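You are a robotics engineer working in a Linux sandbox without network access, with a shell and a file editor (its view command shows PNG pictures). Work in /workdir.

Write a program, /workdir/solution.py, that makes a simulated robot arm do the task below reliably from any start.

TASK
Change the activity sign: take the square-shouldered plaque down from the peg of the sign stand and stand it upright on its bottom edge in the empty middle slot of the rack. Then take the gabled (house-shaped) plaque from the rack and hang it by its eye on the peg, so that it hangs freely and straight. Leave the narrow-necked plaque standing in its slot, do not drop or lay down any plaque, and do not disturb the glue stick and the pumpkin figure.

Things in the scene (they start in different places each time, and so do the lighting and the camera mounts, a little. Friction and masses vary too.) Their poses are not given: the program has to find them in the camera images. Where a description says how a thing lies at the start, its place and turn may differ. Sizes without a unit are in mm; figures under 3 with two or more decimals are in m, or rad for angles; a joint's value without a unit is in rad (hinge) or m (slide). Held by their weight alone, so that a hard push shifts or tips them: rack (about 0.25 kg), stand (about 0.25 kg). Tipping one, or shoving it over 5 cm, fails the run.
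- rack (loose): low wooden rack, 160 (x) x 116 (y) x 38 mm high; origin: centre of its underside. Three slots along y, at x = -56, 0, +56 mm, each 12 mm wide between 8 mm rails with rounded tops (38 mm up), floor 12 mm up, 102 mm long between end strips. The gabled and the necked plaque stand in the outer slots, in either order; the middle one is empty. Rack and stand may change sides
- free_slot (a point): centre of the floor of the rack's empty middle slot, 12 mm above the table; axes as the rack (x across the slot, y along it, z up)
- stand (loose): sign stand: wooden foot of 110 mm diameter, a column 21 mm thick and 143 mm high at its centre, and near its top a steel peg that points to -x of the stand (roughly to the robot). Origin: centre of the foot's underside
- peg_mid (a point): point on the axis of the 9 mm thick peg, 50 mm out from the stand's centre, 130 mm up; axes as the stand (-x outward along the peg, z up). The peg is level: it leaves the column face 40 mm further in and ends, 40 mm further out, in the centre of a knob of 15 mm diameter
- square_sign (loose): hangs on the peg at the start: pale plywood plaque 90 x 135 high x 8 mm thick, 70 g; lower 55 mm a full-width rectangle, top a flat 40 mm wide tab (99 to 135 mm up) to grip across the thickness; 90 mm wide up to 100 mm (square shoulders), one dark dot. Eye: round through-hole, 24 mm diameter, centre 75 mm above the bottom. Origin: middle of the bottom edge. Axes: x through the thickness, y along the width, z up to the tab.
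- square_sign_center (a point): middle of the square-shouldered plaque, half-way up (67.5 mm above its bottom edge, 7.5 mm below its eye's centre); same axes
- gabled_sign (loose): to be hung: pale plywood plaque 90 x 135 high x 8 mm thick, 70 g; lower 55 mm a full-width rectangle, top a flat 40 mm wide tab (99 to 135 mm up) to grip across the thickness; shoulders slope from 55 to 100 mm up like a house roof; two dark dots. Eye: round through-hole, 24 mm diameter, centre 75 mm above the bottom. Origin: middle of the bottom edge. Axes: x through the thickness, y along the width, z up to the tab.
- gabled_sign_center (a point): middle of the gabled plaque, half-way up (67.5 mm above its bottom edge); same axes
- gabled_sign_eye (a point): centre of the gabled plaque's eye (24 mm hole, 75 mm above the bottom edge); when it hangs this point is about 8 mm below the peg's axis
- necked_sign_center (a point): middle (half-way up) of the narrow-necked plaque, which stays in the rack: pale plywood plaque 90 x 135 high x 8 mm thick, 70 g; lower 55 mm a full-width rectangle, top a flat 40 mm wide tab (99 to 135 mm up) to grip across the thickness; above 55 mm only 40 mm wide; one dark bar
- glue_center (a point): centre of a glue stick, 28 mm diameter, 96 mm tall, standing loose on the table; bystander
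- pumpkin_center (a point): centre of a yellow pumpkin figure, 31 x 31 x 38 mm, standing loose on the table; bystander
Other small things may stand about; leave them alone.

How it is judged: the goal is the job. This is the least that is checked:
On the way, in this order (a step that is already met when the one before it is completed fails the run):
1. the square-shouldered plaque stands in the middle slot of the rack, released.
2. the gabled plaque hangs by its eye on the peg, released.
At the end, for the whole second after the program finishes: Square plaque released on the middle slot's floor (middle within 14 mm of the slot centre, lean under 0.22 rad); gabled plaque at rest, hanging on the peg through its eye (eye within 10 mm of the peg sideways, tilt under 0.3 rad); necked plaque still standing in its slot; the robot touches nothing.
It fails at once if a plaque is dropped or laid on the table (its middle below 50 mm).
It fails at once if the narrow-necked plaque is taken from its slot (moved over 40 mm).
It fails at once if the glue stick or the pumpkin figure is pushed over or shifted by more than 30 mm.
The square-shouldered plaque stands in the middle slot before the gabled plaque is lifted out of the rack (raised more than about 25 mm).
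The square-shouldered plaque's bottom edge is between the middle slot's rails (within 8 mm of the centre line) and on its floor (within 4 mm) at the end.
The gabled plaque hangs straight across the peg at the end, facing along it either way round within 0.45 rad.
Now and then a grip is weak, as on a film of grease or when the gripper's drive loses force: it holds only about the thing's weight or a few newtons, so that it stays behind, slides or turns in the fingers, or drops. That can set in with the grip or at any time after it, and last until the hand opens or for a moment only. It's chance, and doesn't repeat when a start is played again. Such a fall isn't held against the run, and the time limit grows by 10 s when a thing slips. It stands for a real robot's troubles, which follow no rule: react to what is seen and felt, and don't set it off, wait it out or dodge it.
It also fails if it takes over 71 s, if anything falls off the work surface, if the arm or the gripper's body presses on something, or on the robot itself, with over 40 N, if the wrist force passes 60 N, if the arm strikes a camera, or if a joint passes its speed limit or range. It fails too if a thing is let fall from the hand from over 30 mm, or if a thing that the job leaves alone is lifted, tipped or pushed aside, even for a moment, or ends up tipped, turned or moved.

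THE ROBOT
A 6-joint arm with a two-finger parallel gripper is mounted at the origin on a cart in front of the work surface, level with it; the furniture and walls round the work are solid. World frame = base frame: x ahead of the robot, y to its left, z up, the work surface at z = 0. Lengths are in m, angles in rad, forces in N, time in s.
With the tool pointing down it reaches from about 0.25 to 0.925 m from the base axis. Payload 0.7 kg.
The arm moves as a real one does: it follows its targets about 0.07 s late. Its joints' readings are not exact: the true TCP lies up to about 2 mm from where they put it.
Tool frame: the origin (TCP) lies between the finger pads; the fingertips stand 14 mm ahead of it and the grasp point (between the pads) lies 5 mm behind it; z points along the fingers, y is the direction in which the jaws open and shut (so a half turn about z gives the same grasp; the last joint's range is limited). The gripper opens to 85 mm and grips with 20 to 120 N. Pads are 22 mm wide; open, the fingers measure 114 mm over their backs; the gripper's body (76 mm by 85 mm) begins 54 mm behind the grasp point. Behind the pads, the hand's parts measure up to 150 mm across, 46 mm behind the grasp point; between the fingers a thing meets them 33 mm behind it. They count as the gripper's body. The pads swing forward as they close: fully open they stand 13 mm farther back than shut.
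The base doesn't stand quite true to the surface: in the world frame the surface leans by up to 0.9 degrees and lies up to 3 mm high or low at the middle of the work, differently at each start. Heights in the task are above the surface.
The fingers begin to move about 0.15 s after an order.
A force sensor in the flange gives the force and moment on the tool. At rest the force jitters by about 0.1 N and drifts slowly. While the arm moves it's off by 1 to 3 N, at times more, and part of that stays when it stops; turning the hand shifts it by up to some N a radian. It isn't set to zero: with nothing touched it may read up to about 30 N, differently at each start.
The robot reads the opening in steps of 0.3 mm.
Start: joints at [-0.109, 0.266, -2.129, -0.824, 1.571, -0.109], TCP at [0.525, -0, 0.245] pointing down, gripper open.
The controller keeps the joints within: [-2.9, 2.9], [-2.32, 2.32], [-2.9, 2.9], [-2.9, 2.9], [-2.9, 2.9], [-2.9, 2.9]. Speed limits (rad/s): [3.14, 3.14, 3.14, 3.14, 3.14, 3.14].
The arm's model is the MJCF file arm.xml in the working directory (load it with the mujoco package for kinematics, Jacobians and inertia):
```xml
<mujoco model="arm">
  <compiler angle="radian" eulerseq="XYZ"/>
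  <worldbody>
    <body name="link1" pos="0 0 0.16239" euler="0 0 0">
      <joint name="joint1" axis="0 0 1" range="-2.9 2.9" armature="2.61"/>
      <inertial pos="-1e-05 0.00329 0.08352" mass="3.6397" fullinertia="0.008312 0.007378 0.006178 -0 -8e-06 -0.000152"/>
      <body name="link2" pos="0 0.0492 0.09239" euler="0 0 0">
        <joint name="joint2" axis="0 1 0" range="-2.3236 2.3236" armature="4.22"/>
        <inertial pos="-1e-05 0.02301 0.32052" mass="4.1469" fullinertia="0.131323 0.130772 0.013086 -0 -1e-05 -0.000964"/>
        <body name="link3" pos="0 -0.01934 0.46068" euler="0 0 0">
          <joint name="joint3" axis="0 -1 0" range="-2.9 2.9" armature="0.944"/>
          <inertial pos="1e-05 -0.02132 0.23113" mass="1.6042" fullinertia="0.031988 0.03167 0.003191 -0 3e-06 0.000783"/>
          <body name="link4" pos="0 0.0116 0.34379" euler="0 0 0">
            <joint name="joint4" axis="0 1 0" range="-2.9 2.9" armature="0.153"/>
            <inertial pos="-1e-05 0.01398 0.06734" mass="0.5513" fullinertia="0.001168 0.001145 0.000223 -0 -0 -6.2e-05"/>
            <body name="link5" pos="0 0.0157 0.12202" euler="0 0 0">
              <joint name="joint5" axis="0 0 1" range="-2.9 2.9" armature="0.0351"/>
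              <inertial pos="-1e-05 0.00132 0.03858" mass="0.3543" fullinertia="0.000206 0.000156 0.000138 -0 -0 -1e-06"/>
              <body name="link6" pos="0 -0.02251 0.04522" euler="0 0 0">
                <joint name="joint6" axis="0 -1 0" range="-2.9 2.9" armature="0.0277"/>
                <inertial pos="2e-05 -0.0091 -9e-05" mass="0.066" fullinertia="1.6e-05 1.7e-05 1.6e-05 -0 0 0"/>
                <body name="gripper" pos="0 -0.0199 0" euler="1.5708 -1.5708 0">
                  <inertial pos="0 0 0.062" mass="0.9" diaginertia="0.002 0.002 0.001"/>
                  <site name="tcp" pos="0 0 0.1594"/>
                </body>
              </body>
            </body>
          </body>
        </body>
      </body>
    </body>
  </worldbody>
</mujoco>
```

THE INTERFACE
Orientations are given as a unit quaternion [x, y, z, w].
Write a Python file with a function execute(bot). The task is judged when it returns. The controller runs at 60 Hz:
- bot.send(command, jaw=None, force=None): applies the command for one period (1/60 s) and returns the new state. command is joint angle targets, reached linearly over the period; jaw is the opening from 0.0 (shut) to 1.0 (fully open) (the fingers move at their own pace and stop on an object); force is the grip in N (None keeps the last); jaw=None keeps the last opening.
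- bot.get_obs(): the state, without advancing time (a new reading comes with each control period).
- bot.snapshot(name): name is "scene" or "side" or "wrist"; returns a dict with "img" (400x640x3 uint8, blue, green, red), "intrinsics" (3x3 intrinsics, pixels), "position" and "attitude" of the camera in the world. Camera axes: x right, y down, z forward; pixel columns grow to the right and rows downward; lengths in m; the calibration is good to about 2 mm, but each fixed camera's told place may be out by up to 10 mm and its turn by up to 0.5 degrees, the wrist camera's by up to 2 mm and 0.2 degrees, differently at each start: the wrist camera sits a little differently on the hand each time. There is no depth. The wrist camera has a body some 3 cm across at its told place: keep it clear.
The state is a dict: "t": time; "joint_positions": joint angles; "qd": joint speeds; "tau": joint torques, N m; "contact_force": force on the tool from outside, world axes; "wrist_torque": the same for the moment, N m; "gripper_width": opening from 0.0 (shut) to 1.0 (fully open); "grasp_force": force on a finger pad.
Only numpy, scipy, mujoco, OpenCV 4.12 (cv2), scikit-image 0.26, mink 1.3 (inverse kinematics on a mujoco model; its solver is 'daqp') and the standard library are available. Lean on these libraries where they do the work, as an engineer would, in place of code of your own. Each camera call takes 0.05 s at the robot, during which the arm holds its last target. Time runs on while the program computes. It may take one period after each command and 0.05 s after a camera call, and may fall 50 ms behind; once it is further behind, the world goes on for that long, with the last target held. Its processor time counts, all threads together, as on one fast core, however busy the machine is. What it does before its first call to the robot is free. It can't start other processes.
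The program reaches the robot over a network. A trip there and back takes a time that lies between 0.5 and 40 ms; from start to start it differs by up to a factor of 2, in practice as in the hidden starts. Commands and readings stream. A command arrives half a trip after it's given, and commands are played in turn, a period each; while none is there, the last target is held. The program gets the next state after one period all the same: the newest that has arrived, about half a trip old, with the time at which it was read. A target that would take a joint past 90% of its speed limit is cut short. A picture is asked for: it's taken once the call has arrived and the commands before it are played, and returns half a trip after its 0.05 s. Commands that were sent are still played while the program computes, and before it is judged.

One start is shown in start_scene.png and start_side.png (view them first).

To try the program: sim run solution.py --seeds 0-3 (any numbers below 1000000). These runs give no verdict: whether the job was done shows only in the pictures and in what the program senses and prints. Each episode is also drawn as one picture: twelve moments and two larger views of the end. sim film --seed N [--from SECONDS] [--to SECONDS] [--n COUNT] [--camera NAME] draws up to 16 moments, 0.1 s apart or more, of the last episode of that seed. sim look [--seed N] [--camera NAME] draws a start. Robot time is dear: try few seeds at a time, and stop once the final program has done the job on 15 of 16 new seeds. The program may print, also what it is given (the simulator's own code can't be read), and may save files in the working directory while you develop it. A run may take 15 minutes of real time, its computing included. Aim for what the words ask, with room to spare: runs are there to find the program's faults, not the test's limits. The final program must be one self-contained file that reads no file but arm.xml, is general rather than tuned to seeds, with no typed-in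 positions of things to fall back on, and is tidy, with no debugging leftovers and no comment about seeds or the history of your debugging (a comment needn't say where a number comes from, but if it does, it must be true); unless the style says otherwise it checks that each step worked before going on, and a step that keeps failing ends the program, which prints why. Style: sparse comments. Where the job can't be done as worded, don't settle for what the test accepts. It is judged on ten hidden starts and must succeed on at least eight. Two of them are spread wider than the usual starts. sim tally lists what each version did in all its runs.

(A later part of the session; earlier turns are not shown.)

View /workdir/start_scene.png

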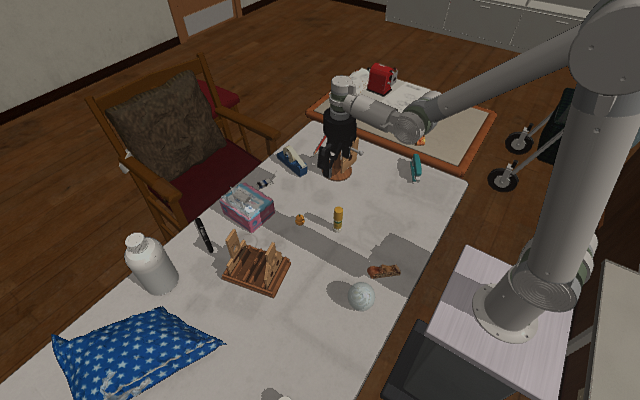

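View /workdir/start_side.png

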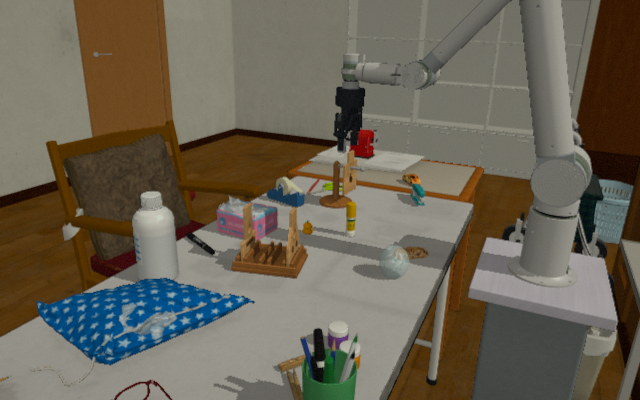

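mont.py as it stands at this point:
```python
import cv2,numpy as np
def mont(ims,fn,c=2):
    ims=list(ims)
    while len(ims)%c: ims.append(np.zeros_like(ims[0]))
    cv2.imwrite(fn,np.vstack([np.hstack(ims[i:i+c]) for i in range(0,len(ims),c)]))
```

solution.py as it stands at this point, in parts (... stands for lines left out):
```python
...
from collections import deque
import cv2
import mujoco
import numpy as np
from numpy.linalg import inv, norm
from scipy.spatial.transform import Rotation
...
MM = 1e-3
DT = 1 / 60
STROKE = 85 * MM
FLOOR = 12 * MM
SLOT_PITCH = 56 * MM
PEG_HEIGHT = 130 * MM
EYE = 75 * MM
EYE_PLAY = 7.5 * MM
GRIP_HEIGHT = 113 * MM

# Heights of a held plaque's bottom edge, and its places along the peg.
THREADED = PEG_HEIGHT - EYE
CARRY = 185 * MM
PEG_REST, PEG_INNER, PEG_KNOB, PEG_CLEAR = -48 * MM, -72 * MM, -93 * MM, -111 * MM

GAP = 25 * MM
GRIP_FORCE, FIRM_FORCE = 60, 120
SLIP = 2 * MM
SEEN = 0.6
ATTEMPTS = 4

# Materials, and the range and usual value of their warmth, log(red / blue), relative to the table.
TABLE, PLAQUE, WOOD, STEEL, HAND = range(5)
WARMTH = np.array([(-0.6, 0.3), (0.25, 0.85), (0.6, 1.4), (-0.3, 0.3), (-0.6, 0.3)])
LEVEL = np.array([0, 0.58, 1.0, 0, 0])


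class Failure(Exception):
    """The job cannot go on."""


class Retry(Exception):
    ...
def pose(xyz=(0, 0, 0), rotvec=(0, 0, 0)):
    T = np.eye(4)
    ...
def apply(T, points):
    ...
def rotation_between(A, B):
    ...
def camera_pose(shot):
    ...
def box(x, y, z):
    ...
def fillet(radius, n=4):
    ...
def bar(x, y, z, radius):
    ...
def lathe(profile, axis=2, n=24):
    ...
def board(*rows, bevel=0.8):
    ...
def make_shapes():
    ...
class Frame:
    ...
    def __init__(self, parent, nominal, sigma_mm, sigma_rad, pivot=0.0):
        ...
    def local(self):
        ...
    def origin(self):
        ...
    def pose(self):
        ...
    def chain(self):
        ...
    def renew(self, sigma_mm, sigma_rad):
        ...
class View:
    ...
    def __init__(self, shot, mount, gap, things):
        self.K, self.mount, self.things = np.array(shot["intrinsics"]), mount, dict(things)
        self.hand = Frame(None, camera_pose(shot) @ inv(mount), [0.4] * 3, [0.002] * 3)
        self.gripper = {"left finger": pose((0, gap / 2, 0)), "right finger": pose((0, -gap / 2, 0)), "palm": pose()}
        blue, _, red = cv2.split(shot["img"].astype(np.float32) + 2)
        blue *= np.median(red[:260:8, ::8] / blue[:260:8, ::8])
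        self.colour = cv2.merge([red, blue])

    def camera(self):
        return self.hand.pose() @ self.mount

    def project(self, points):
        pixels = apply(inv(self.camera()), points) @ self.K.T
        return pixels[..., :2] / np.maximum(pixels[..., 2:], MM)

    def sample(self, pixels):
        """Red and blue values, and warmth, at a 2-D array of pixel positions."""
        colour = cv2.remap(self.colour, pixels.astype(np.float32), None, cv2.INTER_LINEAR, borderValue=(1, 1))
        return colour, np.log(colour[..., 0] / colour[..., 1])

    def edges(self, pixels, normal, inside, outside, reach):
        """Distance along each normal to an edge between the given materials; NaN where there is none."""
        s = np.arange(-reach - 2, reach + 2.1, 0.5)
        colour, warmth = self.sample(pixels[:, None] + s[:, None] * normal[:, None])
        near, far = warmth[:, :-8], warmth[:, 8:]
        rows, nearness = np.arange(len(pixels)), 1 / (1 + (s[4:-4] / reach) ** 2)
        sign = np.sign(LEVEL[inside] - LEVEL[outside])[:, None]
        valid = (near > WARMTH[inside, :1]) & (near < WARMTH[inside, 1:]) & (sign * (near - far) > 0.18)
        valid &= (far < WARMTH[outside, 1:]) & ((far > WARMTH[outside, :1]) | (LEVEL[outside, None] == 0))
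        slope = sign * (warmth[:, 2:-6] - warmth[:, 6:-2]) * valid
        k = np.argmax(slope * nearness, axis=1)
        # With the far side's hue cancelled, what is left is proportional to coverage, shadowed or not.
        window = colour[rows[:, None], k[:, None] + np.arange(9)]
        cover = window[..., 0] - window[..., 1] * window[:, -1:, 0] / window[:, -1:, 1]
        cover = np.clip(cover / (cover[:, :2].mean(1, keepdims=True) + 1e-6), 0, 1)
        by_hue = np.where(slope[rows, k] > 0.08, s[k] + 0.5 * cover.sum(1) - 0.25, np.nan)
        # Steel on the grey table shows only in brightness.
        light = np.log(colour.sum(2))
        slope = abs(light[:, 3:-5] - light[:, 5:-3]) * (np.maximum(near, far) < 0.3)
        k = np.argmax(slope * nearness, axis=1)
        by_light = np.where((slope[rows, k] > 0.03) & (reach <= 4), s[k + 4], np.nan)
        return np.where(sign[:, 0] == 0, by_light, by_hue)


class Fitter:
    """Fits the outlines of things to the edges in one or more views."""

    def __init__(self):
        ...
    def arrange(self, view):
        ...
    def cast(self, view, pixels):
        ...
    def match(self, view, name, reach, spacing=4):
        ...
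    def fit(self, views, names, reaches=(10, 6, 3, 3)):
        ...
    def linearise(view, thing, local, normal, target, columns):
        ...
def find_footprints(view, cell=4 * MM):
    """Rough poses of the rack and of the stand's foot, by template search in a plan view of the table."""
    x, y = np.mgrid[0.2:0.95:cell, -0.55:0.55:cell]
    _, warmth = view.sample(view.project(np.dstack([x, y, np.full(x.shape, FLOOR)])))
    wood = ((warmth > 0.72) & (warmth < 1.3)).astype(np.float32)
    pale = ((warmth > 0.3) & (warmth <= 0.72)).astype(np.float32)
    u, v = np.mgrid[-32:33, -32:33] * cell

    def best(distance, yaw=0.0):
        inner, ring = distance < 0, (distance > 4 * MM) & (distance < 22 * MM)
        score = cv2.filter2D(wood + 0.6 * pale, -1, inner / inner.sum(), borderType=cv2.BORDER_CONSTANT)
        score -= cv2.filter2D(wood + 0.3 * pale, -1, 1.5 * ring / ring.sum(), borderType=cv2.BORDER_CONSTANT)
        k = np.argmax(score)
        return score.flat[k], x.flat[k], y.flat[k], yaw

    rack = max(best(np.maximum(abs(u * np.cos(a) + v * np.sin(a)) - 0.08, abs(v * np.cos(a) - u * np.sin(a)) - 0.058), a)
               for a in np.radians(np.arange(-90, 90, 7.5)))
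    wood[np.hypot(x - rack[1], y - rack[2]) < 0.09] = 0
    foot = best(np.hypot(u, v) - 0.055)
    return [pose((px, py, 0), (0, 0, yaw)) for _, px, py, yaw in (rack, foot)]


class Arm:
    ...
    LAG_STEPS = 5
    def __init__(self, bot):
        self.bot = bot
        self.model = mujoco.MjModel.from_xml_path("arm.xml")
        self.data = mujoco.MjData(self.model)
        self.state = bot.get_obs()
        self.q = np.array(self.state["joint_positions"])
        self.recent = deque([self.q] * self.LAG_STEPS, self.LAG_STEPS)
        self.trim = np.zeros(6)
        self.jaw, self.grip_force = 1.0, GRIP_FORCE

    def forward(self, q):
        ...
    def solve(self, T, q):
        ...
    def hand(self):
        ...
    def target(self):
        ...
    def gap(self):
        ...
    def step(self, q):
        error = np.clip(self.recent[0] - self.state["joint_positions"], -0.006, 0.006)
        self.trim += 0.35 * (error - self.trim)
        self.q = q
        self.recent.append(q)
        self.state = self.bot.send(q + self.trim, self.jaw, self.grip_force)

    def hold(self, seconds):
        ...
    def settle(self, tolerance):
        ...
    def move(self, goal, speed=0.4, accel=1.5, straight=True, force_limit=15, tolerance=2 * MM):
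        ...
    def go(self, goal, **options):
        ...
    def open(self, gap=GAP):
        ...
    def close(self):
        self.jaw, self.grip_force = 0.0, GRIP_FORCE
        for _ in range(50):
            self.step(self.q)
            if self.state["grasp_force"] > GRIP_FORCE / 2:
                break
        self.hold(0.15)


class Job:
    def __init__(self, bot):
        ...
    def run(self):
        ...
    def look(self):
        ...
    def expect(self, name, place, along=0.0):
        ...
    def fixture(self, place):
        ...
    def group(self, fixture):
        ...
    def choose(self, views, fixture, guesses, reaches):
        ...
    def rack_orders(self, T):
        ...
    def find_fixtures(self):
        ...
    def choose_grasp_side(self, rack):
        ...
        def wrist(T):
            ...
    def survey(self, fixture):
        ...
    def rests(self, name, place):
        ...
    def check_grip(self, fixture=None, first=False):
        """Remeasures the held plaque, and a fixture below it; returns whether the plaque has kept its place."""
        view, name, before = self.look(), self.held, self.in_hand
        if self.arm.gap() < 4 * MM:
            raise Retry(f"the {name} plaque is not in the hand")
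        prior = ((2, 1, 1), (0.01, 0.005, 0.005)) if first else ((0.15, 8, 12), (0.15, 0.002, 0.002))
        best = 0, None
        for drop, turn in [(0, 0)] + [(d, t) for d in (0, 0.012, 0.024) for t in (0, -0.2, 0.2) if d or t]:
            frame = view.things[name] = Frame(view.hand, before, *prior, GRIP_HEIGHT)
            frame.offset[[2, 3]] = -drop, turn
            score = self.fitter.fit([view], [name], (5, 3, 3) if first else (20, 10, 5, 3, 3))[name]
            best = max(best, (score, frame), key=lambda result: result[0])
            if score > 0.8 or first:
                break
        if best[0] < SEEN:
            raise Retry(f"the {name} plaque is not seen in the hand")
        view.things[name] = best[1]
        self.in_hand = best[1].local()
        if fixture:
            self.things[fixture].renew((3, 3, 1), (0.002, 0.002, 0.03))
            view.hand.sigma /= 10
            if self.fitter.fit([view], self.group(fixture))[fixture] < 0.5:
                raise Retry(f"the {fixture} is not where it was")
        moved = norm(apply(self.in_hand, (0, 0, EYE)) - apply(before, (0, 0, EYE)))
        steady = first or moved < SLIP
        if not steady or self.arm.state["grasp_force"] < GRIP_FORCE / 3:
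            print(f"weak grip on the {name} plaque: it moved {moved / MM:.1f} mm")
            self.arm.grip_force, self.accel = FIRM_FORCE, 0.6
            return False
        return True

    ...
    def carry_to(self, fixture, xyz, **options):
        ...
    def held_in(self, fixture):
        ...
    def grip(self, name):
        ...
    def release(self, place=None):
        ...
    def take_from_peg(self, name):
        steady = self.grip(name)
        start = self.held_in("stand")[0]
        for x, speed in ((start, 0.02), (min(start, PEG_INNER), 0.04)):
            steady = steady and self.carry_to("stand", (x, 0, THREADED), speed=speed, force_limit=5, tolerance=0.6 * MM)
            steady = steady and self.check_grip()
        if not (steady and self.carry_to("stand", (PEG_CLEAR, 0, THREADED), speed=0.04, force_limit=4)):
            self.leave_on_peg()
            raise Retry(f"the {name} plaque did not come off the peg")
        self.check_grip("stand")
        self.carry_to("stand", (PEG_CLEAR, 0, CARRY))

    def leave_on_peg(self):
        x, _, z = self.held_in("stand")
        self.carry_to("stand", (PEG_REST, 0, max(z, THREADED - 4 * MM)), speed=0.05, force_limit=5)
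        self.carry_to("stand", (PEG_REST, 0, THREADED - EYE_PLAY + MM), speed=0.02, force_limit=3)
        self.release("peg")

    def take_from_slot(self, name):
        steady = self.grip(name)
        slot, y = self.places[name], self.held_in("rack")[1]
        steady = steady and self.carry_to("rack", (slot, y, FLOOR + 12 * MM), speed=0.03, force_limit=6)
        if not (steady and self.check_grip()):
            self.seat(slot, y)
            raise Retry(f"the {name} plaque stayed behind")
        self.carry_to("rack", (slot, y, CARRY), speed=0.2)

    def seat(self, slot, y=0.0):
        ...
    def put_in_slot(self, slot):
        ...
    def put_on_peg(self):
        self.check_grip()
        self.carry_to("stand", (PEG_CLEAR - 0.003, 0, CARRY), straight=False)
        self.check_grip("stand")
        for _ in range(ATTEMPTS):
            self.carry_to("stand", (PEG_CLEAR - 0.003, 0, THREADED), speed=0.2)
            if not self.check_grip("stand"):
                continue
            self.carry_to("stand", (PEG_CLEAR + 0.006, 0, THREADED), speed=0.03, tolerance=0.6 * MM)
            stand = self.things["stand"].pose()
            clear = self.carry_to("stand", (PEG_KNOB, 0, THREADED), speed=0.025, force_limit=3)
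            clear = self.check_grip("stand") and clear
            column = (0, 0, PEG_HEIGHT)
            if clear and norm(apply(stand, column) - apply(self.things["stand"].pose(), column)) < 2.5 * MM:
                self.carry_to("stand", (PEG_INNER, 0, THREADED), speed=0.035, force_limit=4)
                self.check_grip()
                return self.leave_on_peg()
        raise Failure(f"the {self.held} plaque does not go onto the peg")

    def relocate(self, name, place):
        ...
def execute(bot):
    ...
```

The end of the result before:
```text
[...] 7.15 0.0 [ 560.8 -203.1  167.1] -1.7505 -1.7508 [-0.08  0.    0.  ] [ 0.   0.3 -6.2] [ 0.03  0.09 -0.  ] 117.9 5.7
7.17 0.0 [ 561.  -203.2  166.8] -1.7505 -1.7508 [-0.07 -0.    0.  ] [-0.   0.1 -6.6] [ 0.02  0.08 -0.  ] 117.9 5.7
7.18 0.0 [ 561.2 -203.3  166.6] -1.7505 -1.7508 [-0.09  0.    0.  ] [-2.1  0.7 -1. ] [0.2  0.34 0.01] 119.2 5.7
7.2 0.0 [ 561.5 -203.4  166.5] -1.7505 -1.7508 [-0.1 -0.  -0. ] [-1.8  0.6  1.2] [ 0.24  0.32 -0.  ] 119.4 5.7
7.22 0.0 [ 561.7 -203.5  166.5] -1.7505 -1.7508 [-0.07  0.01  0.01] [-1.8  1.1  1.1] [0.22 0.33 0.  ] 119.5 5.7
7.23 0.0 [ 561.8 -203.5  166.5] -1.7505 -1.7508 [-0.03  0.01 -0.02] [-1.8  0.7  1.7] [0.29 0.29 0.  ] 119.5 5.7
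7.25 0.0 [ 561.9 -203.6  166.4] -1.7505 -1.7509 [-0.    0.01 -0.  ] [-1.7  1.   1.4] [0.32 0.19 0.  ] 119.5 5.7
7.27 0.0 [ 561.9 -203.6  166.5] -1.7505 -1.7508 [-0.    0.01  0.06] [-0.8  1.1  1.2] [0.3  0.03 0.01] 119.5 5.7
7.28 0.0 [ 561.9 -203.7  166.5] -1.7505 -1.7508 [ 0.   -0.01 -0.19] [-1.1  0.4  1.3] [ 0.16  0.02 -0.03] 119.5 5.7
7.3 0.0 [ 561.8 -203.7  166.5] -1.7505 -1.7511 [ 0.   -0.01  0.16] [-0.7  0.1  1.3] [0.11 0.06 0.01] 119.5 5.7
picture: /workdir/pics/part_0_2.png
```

```bash
cd /workdir; cat > replay.py <<'E'
import os; os.environ['OPENBLAS_NUM_THREADS']='1'
import sys,pickle,numpy as np,cv2,dev,solution as S
from mont import mont
class Bot:
    def __init__(s,fn):
        s.l,s.shots=pickle.load(open(fn,'rb')); s.i=0; s.o=dict(s.shots[0]['obs']); s.j=1
    def get_obs(s): return s.o
    def send(s,q,jaw=None,force=None):
        n=s.shots[min(s.i,len(s.shots)-1)]['obs']
        s.o=dict(s.o,t=n['t'],joint_positions=np.array(job[0].arm.q),qd=np.zeros(6),gripper_width=jaw or n['gripper_width'],grasp_force=0 if jaw else n['grasp_force']); return s.o
    def snapshot(s,n):
        if s.i>=len(s.shots): raise S.Failure('end of record')
        s.i+=1; return s.shots[s.i-1]
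job=[None]; oi=S.Job.__init__
def init(self,b): job[0]=self; oi(self,b)
S.Job.__init__=init
vi=S.View.__init__; N=[0]; DR={}
def vinit(self,shot,*a): vi(self,shot,*a); self.img=shot['img']; N[0]+=1; self.n=N[0]
S.View.__init__=vinit
mm=S.Fitter.match
def match(self,view,name,*a,**k):
    r=mm(self,view,name,*a,**k); DR.setdefault(view.n,[view,{}])[1][name]=r; return r
S.Fitter.match=match
def draw(n,z=2,warm=False):
    view,d=DR[n]; im=cv2.convertScaleAbs(view.img,alpha=1.4)
    if warm: im=cv2.applyColorMap(np.clip(np.log(view.colour[...,0]/view.colour[...,1])*170+20,0,255).astype(np.uint8),cv2.COLORMAP_TURBO)
    im=cv2.resize(im,None,fx=z,fy=z,interpolation=cv2.INTER_CUBIC); P=np.vstack([r[2] for r in d.values()]+[[[320,200]]])
    if not warm:
      for _,_,px,sh in d.values():
        for p,s in zip(px,sh): cv2.circle(im,tuple(np.round(((p+.5)*z-.5)*16).astype(int)),22,(0,0,255) if np.isnan(s) else (0,255,0) if abs(s)<1.2 else (255,0,0) if s>0 else (255,0,255),-1,cv2.LINE_AA,4)
    c=(np.median(P,0)*z).astype(int); w,h=320*z,340*z; x=np.clip(c[0]-w//2,0,640*z-w); y=np.clip(c[1]-h//2,0,400*z-h)
    im=im[y:y+h,x:x+w].copy(); cv2.putText(im,str(n),(5,20),0,.7,(0,255,255),2); return im
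if __name__=='__main__':
    S.execute(Bot(sys.argv[1])); print('\n'.join(dev.LOG))
    if len(sys.argv)>2:
        mont([draw(int(a.rstrip('w')),warm=a.endswith('w')) for a in sys.argv[2:]],'m1.png',3)
E
python replay.py data/r_1799217879549.pkl 13 13w 14 17 17w 1 >/dev/null
```

View /workdir/m1.png

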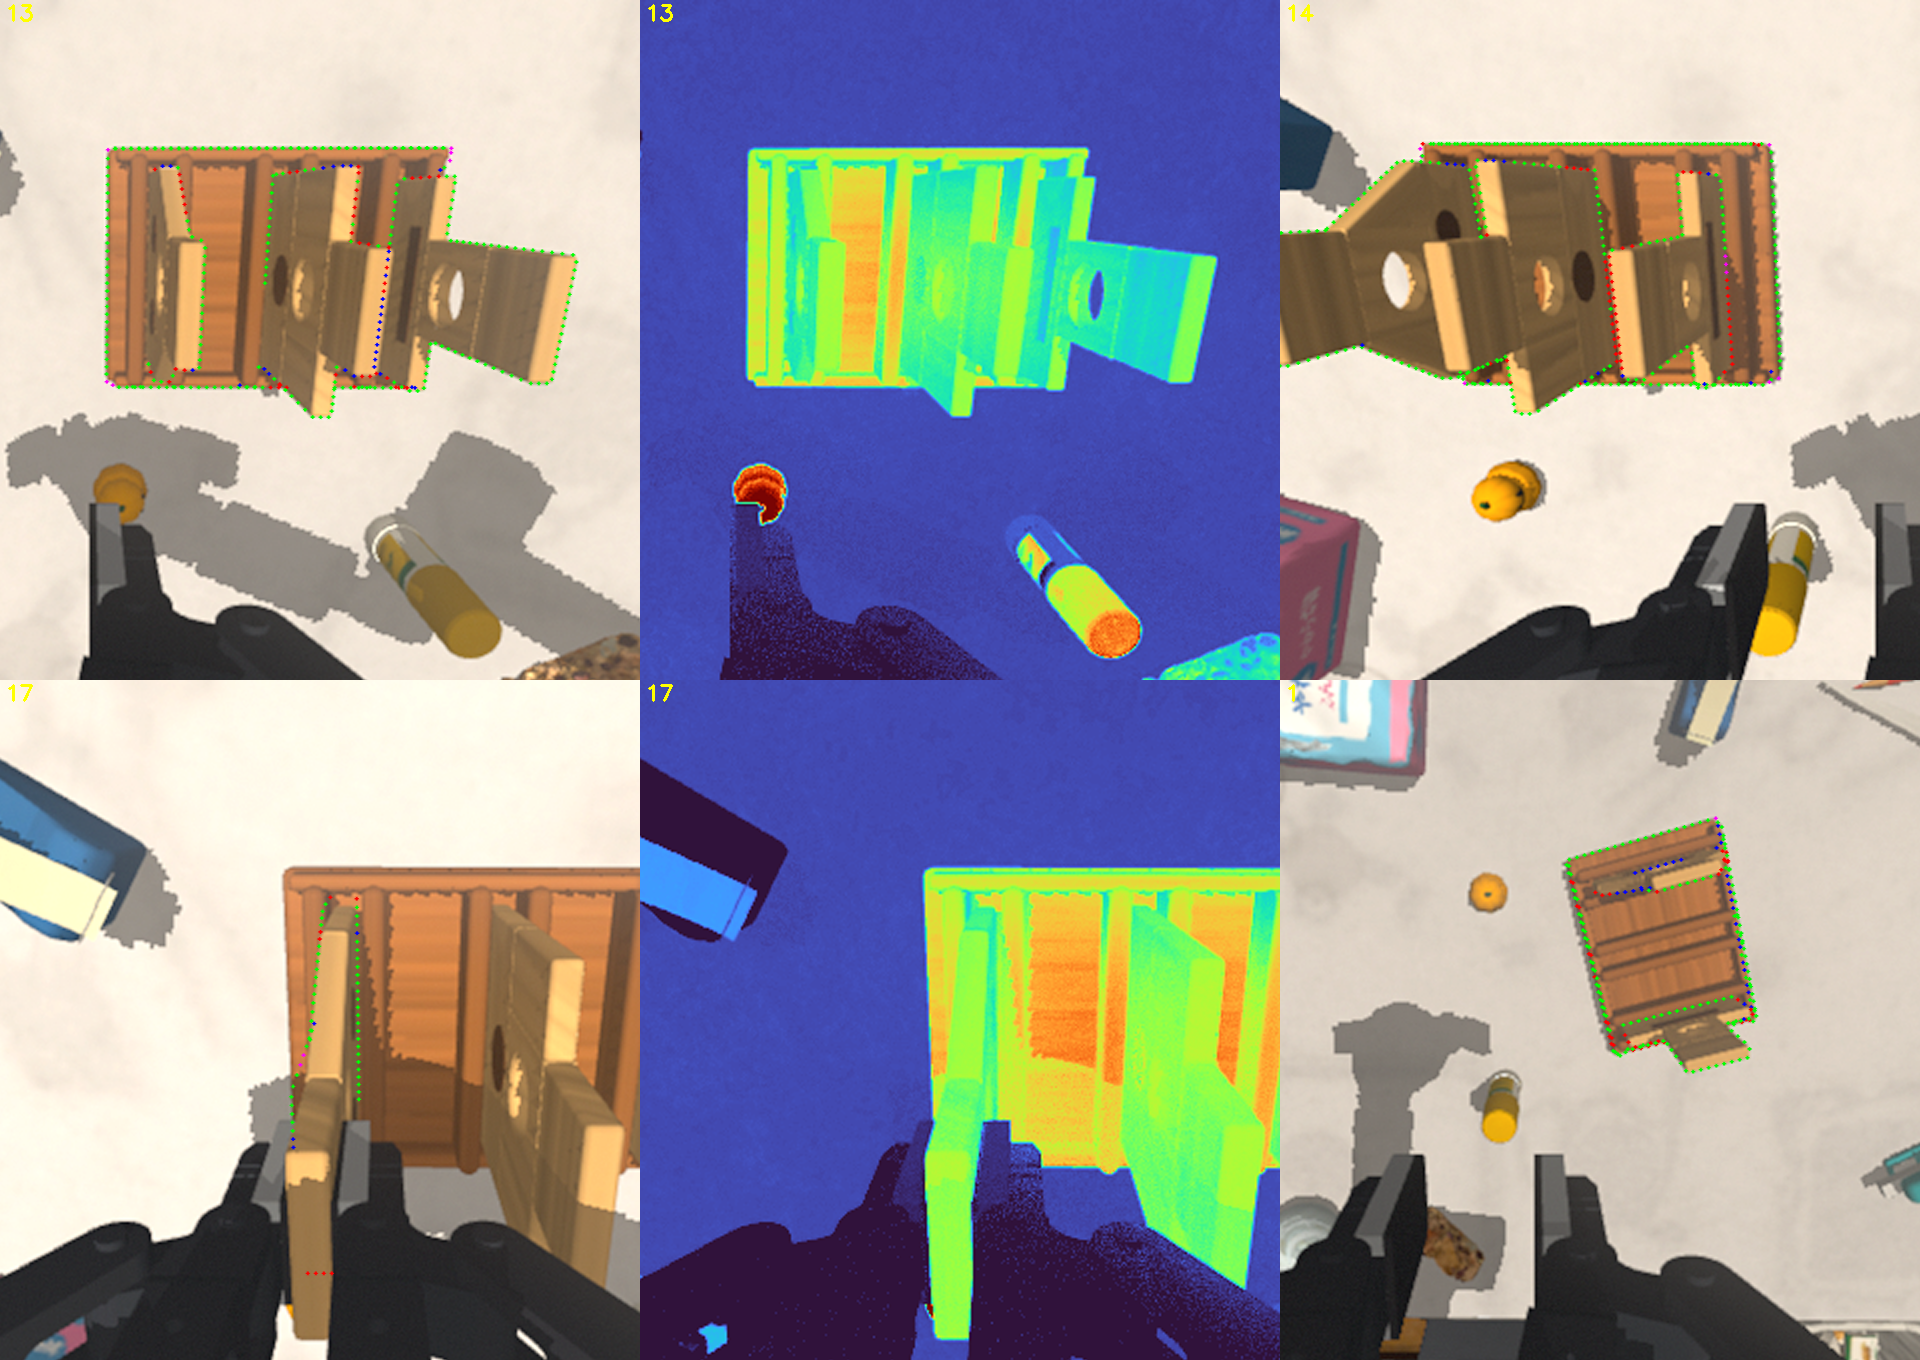

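```bash
cd /workdir; cat > t4.py <<'E'
from replay import *
import glob
S.execute(Bot('data/r_1799217879549.pkl'))
F=job[0].fitter; v=DR[17][0]; F.arrange(v)
px=np.mgrid[0:400,0:640][::-1].reshape(2,-1).T.astype(float)
k,d=F.cast(v,px); ims=[cv2.addWeighted(cv2.applyColorMap((k.reshape(400,640)*60).astype(np.uint8),cv2.COLORMAP_JET),.4,v.img,1,0)]
def hue(im):
    im=im.astype(np.float32)+2; im*=(np.median(im[:260:8,::8,2:]/im[:260:8,::8],axis=(0,1))); b,g,r=cv2.split(im)
    h=(g-b)/np.maximum(r-b,1); o=cv2.applyColorMap(np.clip(h*255/0.8,0,255).astype(np.uint8),cv2.COLORMAP_TURBO); o[np.log(r/b)<.2]=0
    print(np.histogram(h[np.log(r/b)>.3],np.arange(.2,.76,.04))[0]); return o
ims+=[hue(DR[13][0].img),hue(v.img)]+[hue(cv2.imread(f'pics/look_{i}.png')) for i in range(7,16)]
mont(ims,'m1.png',3)
E
python t4.py
```

View /workdir/m1.png

```text
done
[   16    24    47   286  2137  6854  2247  1406  7115 19475  2697   194   899   606]
[    0     1     4   115  2029  9347  6392   660  4233 18820  3221    16    11    12]
[   41    74   158   535  3132 11740  8638  1268  2735  6141  1752    82    51   444]
[   47    75   116   183   305  2639 23792  9279  2586   415    85   685    34   485]
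[   61   102   106   141   274   895  3139 20277  3595  4214   828   604    78   622]
[   45    64   156   247   348   912  4918 15207  3960  7078   638   648    36   285]
[   58   109   236   634  2013 10023  9666  2757  1310   419   366   599   334   279]
[  118   181   253   499  1625  6410 17512  6497  2830   353   469   410   750   372]
[   59    70   136   162   370  1207  5586 22944  6758  1644   680   888   505   935]
[   77   108   134   206   429  1632 13201  7465  4556  4463   481   516   111   815]
[  151   207   486  1026  3244 18036  5108   763   311   425   202   412   316   417]
```

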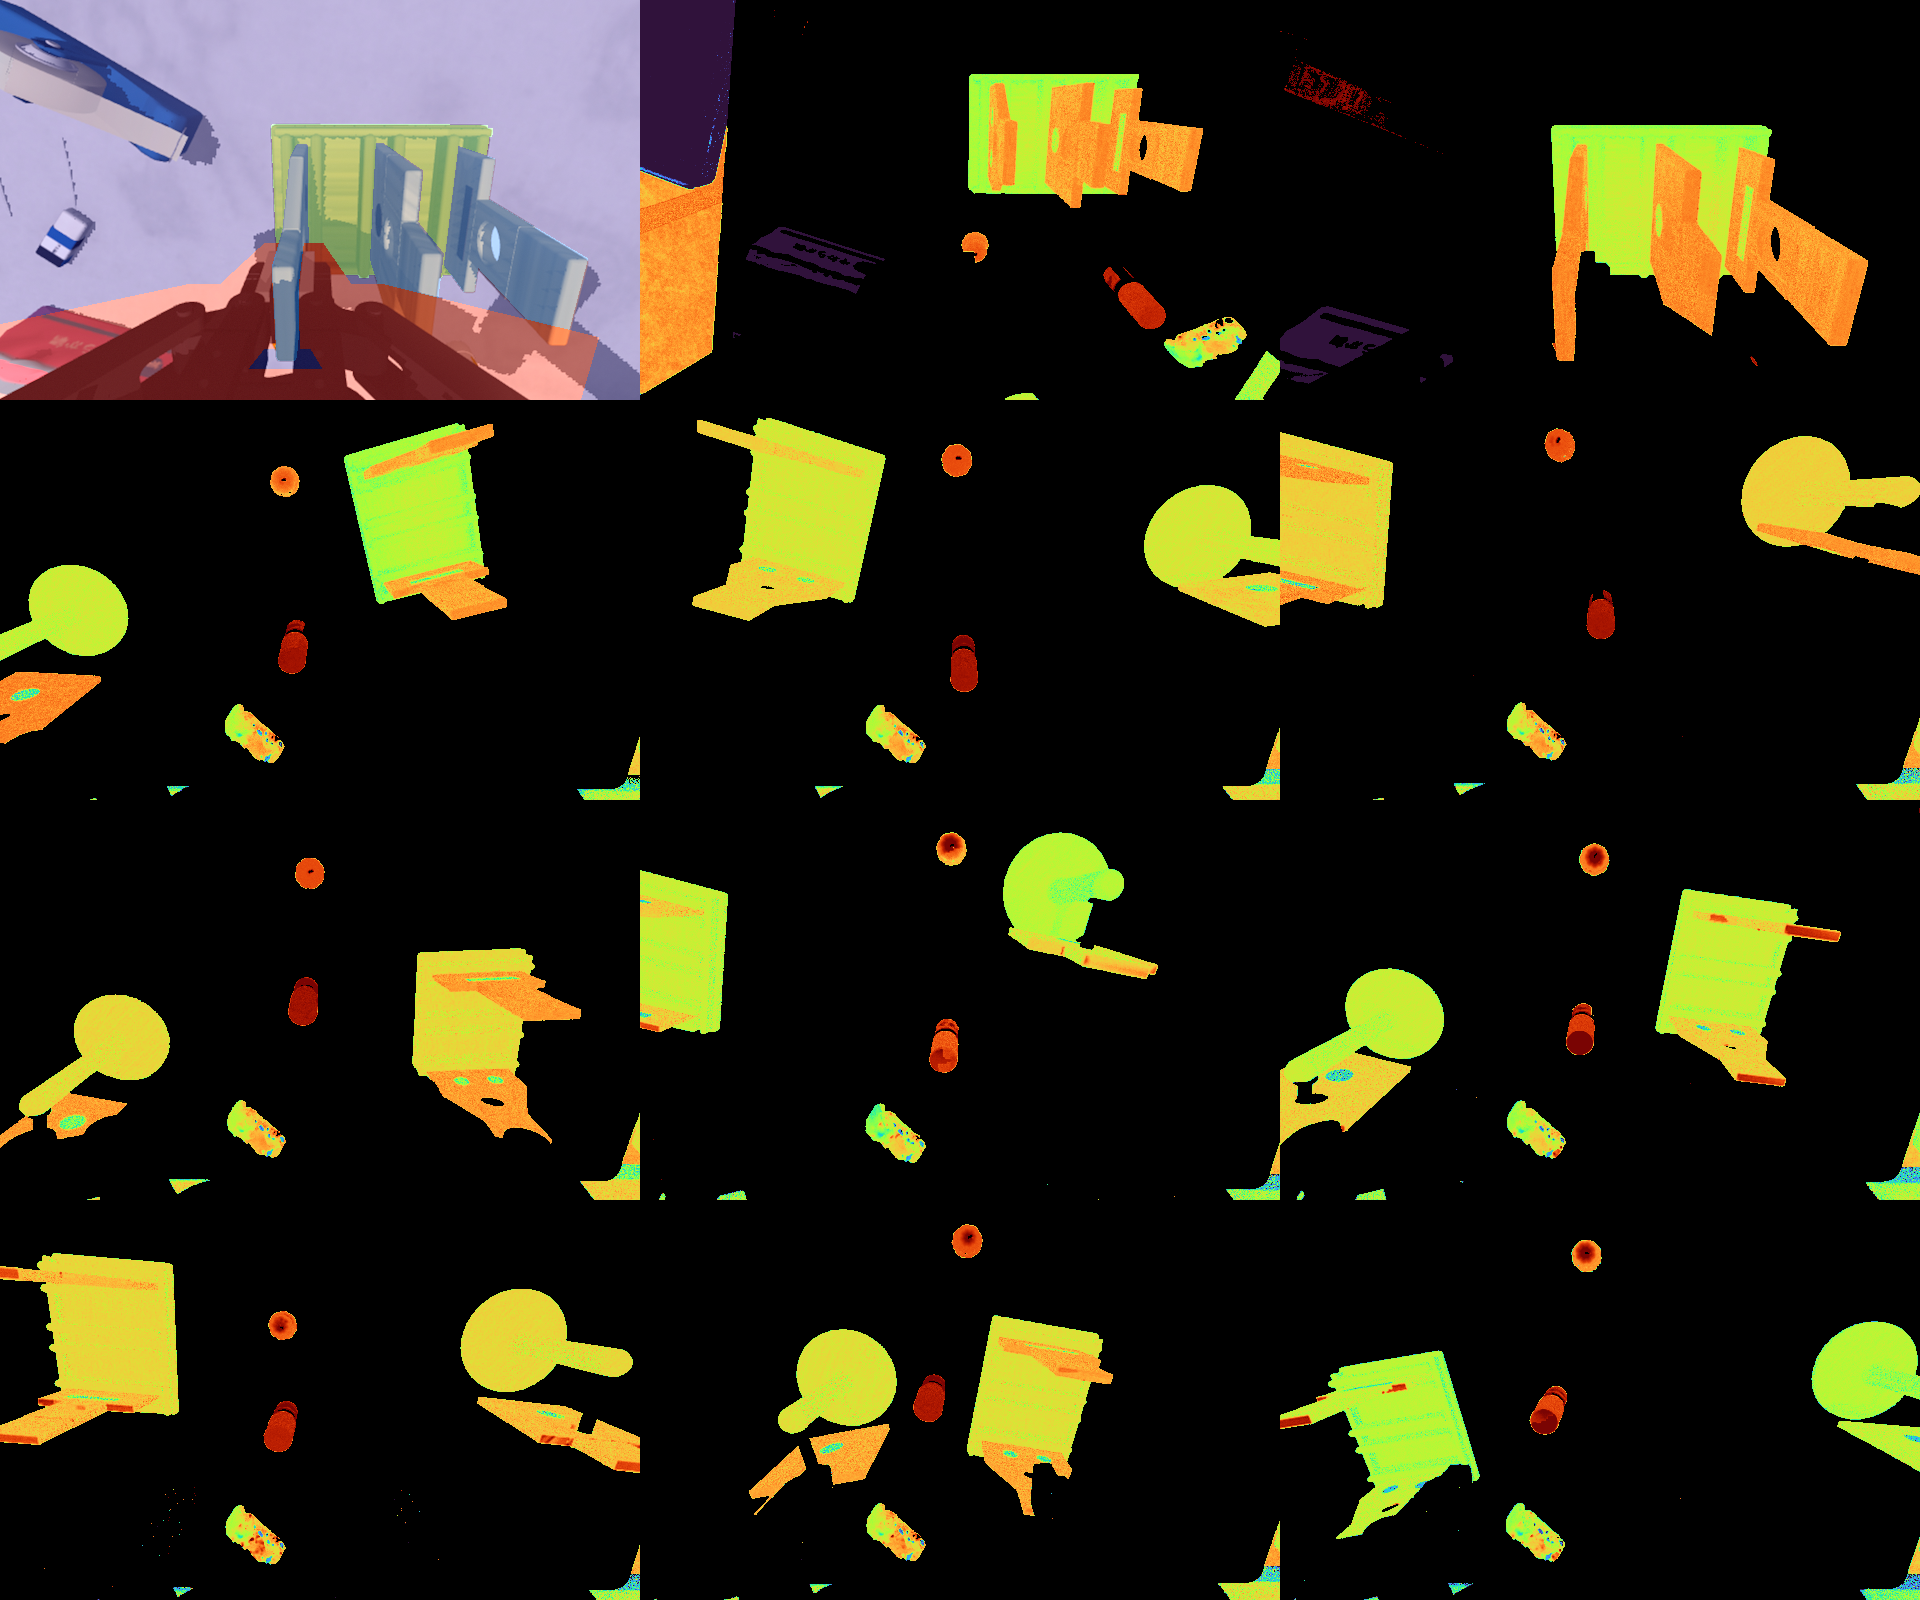

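```bash
cd /workdir; python - <<'E'
s=open('solution.py').read()
def rep(a,b,n=1):
    global s
    assert s.count(a)>=1,a
    s=s.replace(a,b)
rep("WARMTH = np.array([(-0.6, 0.3), (0.25, 0.85), (0.6, 1.4), (-0.3, 0.3), (-0.6, 0.3)])\nLEVEL = np.array([0, 0.58, 1.0, 0, 0])",
"WARMTH = np.array([(-3, 0.3), (0.22, 1.0), (0.35, 1.5), (-0.3, 0.3), (-3, 0.3)])\nRANK = np.array([0, 1, 2, 0, 0])")
rep("and the range and usual value of their warmth, log(red / blue), relative to the table.","the range of their warmth (log of red over blue, white-balanced), and their order by it.")
rep('''        blue, _, red = cv2.split(shot["img"].astype(np.float32) + 2)
        blue *= np.median(red[:260:8, ::8] / blue[:260:8, ::8])
        self.colour = cv2.merge([red, blue])
''','''        self.colour = shot["img"].astype(np.float32) + 2
        above_fingers = self.colour[:260:8, ::8]
        self.colour *= np.median(above_fingers[..., 2:] / above_fingers, axis=(0, 1))
''')
a=s.index("    def sample(self, pixels):"); b=s.index("        # Steel on the grey")
s=s[:a]+'''    def sample(self, pixels):
        """Colour, warmth (wood against grey) and tone (dark wood against pale) at a 2-D array of pixels."""
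        colour = cv2.remap(self.colour, pixels.astype(np.float32), None, cv2.INTER_LINEAR, borderValue=(1, 1, 1))
        blue, green, red = np.moveaxis(colour, -1, 0)
        warmth = np.log(red / blue)
        return colour, warmth, warmth - 2.5 * np.clip((green - blue) / np.maximum(red - blue, 1), 0.3, 0.65)

    def edges(self, pixels, normal, inside, outside, reach):
        """Distance along each normal to an edge between the given materials; NaN where there is none."""
        s = np.arange(-reach - 2, reach + 2.1, 0.5)
        colour, warmth, tone = self.sample(pixels[:, None] + s[:, None] * normal[:, None])
        near, far = warmth[:, :-8], warmth[:, 8:]
        rows, nearness = np.arange(len(pixels)), 1 / (1 + (s[4:-4] / reach) ** 2)
        sign = np.sign(RANK[inside] - RANK[outside])[:, None]
        falling = sign * np.where((RANK[inside] * RANK[outside])[:, None] > 0, tone, warmth)
        valid = falling[:, :-8] - falling[:, 8:] > 0.2
        valid &= (near > WARMTH[inside, :1]) & (near < WARMTH[inside, 1:])
        valid &= (far > WARMTH[outside, :1]) & (far < WARMTH[outside, 1:])
        slope = (falling[:, 2:-6] - falling[:, 6:-2]) * valid
        k = np.argmax(slope * nearness, axis=1)
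        # With the far side's colour projected out, what is left is proportional to coverage, shadowed or not.
        window = colour[rows[:, None], k[:, None] + np.arange(9)]
        own, other = window[:, :2].mean(1), window[:, -1] / norm(window[:, -1], axis=1, keepdims=True)
        own -= other * np.sum(own * other, 1, keepdims=True)
        cover = np.clip(np.einsum("nkc,nc->nk", window, own) / (np.sum(own * own, 1, keepdims=True) + 1e-6), 0, 1)
        by_hue = np.where(slope[rows, k] > 0.08, s[k] + 0.5 * cover.sum(1) - 0.25, np.nan)
'''+s[b:]
rep('''    _, warmth = view.sample(view.project(np.dstack([x, y, np.full(x.shape, FLOOR)])))
    wood = ((warmth > 0.72) & (warmth < 1.3)).astype(np.float32)
    pale = ((warmth > 0.3) & (warmth <= 0.72)).astype(np.float32)
''','''    _, warmth, tone = view.sample(view.project(np.dstack([x, y, np.full(x.shape, FLOOR)])))
    wood = ((warmth > 0.3) & (warmth < 1.5)).astype(np.float32)
''')
rep('''        score = cv2.filter2D(wood + 0.6 * pale, -1, inner / inner.sum(), borderType=cv2.BORDER_CONSTANT)
        score -= cv2.filter2D(wood + 0.3 * pale, -1, 1.5 * ring / ring.sum(), borderType=cv2.BORDER_CONSTANT)
''','''        score = cv2.filter2D(wood, -1, inner / inner.sum() - 1.3 * ring / ring.sum(), borderType=cv2.BORDER_CONSTANT)
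''')
rep('''    wood[np.hypot(x - rack[1], y - rack[2]) < 0.09] = 0
''','''    from_rack = np.hypot(x - rack[1], y - rack[2])
    wood[tone < np.percentile(tone[from_rack < 0.05], 70) - 0.3] *= 0.5
    wood[from_rack < 0.09] = 0
''')
rep("GRIP_FORCE, FIRM_FORCE = 60, 120","GRIP_FORCE = 50")
rep("self.jaw, self.grip_force = 1.0, GRIP_FORCE","self.jaw = 1.0")
rep("self.jaw, self.grip_force = 0.0, GRIP_FORCE","self.jaw = 0.0")
rep("self.jaw, self.grip_force)","self.jaw, GRIP_FORCE)")
rep("self.arm.grip_force, self.accel = FIRM_FORCE, 0.6","self.accel = 0.6")
rep('''            self.leave_on_peg()
            raise Retry(f"the {name} plaque did not''','''            self.release("peg")
            raise Retry(f"the {name} plaque did not''')
rep('''                self.check_grip()
                return self.leave_on_peg()''','''                if self.check_grip():
                    return self.leave_on_peg()
                return self.release("peg")''')
rep("THREADED - EYE_PLAY + MM)","THREADED - EYE_PLAY + 2 * MM)")
open('solution.py','w').write(s)
E
sed -i 's/view.colour\[...,0\]\/view.colour\[...,1\]/view.colour[...,2]\/view.colour[...,0]/' replay.py
python replay.py data/r_1799217879549.pkl | cut -c1-200; python replay.py data/r_1799217879546.pkl | cut -c1-200
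```

```text
done
  1.0 find_fixtures () {'rac': 0.84, 'gab': 0.71, 'nec': 0.9} stand[ -7.9   4.7  -3.8  -2.5   4.9 203.2] square[-10.4   0.   -0.    0.1   8.8  -5.6] rack[-1.5  1.6 -2.5 -2.3  1.2  1.8] gabled[ 0.6 -1.
  3.9 survey ('stand',) {'sta': 0.96, 'squ': 0.98} stand[  3.6  -1.7   2.7  -1.5   1.1 -12.8] square[-11.4  -0.1  -0.2  -0.1   4.4   0.6]
  6.1 grip () True eye[0.6 0.5 0.1] rot[-0.3  0.8  1.8] {'squ': 0.92} pad 59
  6.6 grip () True eye[ 0.6  0.7 -0.2] rot[-3.7  0.9  2. ] {'squ': 0.92} pad 59
  7.1 grip () True eye[ 0.6  0.8 -0.3] rot[-4.1  1.1  2.2] {'squ': 0.93} pad 59
  8.2 grip ('stand',) True eye[ 0.6  0.9 -0.5] rot[-5.8  1.4  2.2] {'sta': 0.98} pad 59 fix[ 0.8  0.1  0.1  0.3 -1.2  1.6]
  9.0 grip () True eye[ 0.6  0.9 -0.6] rot[-5.9  1.6  2.2] {'squ': 0.95} pad 59
 10.5 grip ('rack',) True eye[ 0.6  0.7 -0.5] rot[-7.8  1.8  2.4] {'rac': 0.97, 'gab': 0.97, 'nec': 1.0} pad 59 fix[ 2.8  1.4 -0.3  0.3  0.  -2.7]
 11.4 grip ('rack',) True eye[ 0.6  0.8 -0.6] rot[-8.4  2.1  2.6] {'rac': 0.95, 'gab': 0.98, 'nec': 0.98} pad 59 fix[0.3 0.9 0.2 0.  0.3 2.2]
 13.2 grip () True eye[ 0.7  0.8 -0.6] rot[-6.9  2.   2.8] {'squ': 0.91} pad 59
 16.3 survey ('rack',) {'rac': 0.91, 'gab': 0.98, 'nec': 0.98, 'squ': 0.96} rack[-0.2 -0.7 -0.2  0.8  5.5  1.9] gabled[-0.1 -2.3  0.1  0.4  8.3  0.5] necked[ 0.2  1.6  0.1 -0.1 -1.7 -1.3] square[ 0.3 
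 16.3 survey ('rack',) {'rac': 0.91, 'gab': 0.98, 'nec': 0.98, 'squ': 0.96} rack[-0.2 -0.7 -0.2  0.8  5.5  1.9] gabled[-0.1 -2.3  0.1  0.4  8.3  0.5] necked[ 0.2  1.6  0.1 -0.1 -1.7 -1.3] square[ 0.3 
 18.7 grip () True eye[ 0.7 -0.1  0. ] rot[-1.5  0.5  0.6] {'gab': 0.81} pad 59
 19.2 grip () True eye[ 0.7  0.3 -0. ] rot[-0.9  0.3  0.8] {'gab': 0.92} pad 59
 20.2 grip () True eye[ 0.8  0.7 -0.7] rot[-6.3  0.3  0.8] {'gab': 0.95} pad 59
 21.7 grip ('stand',) True eye[ 0.8  0.9 -0.9] rot[-6.2  0.3  0.9] {'sta': 0.98} pad 59 fix[ 0.2 -0.5 -0.5  0.4 -0.1 -4.7]
 22.5 grip ('stand',) True eye[ 0.8  0.9 -0.9] rot[-6.2  0.4  0.9] {'sta': 0.98} pad 59 fix[-0.1  0.5  0.5 -0.  -0.5  3.6]
 24.0 grip ('stand',) True eye[ 0.8  0.9 -0.9] rot[-6.5  0.6  1. ] {'sta': 0.98} pad 59 fix[-0.3  0.1  0.1  0.1  0.1  1.5]
 24.7 grip () True eye[ 0.8  0.9 -0.9] rot[-5.7  0.5  1.2] {'gab': 0.92} pad 59
 28.1 survey ('stand',) {'sta': 0.97, 'gab': 0.98} stand[-0.8 -0.6  0.  -1.5  1.4 -1.2] gabled[ 0.9 -0.7 -0.1 24.4  4.9  4.1]
weak grip on the square plaque: it moved 8.4 mm
the square plaque did not come off the peg
stopped: end of record
  1.0 find_fixtures () {'rac': 0.89, 'gab': 0.95, 'nec': 0.98} stand[  0.8  -3.   -3.   -3.5  -0.4 -26.5] square[ 4.8  0.3 -0.  -7.2  1.3 -6.3] rack[-1.3  3.1 -5.1 -1.5  0.7 12.8] gabled[ 0.7  1.1 -0.
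  3.7 survey ('stand',) {'sta': 0.99, 'squ': 0.98} stand[ 4.2  2.  -2.6  7.2 -4.5  4.3] square[ 4.4  0.1 -0.4  2.9  4.4 -3.8]
  5.8 grip () True eye[ 0.8 -0.1 -0.4] rot[-1.2  0.9 -2.1] {'squ': 0.93} pad 59
  6.5 grip () False eye[ 0.9 -0.7 -8.8] rot[-13.5   0.1  -2.6] {'squ': 0.94} pad 4
```

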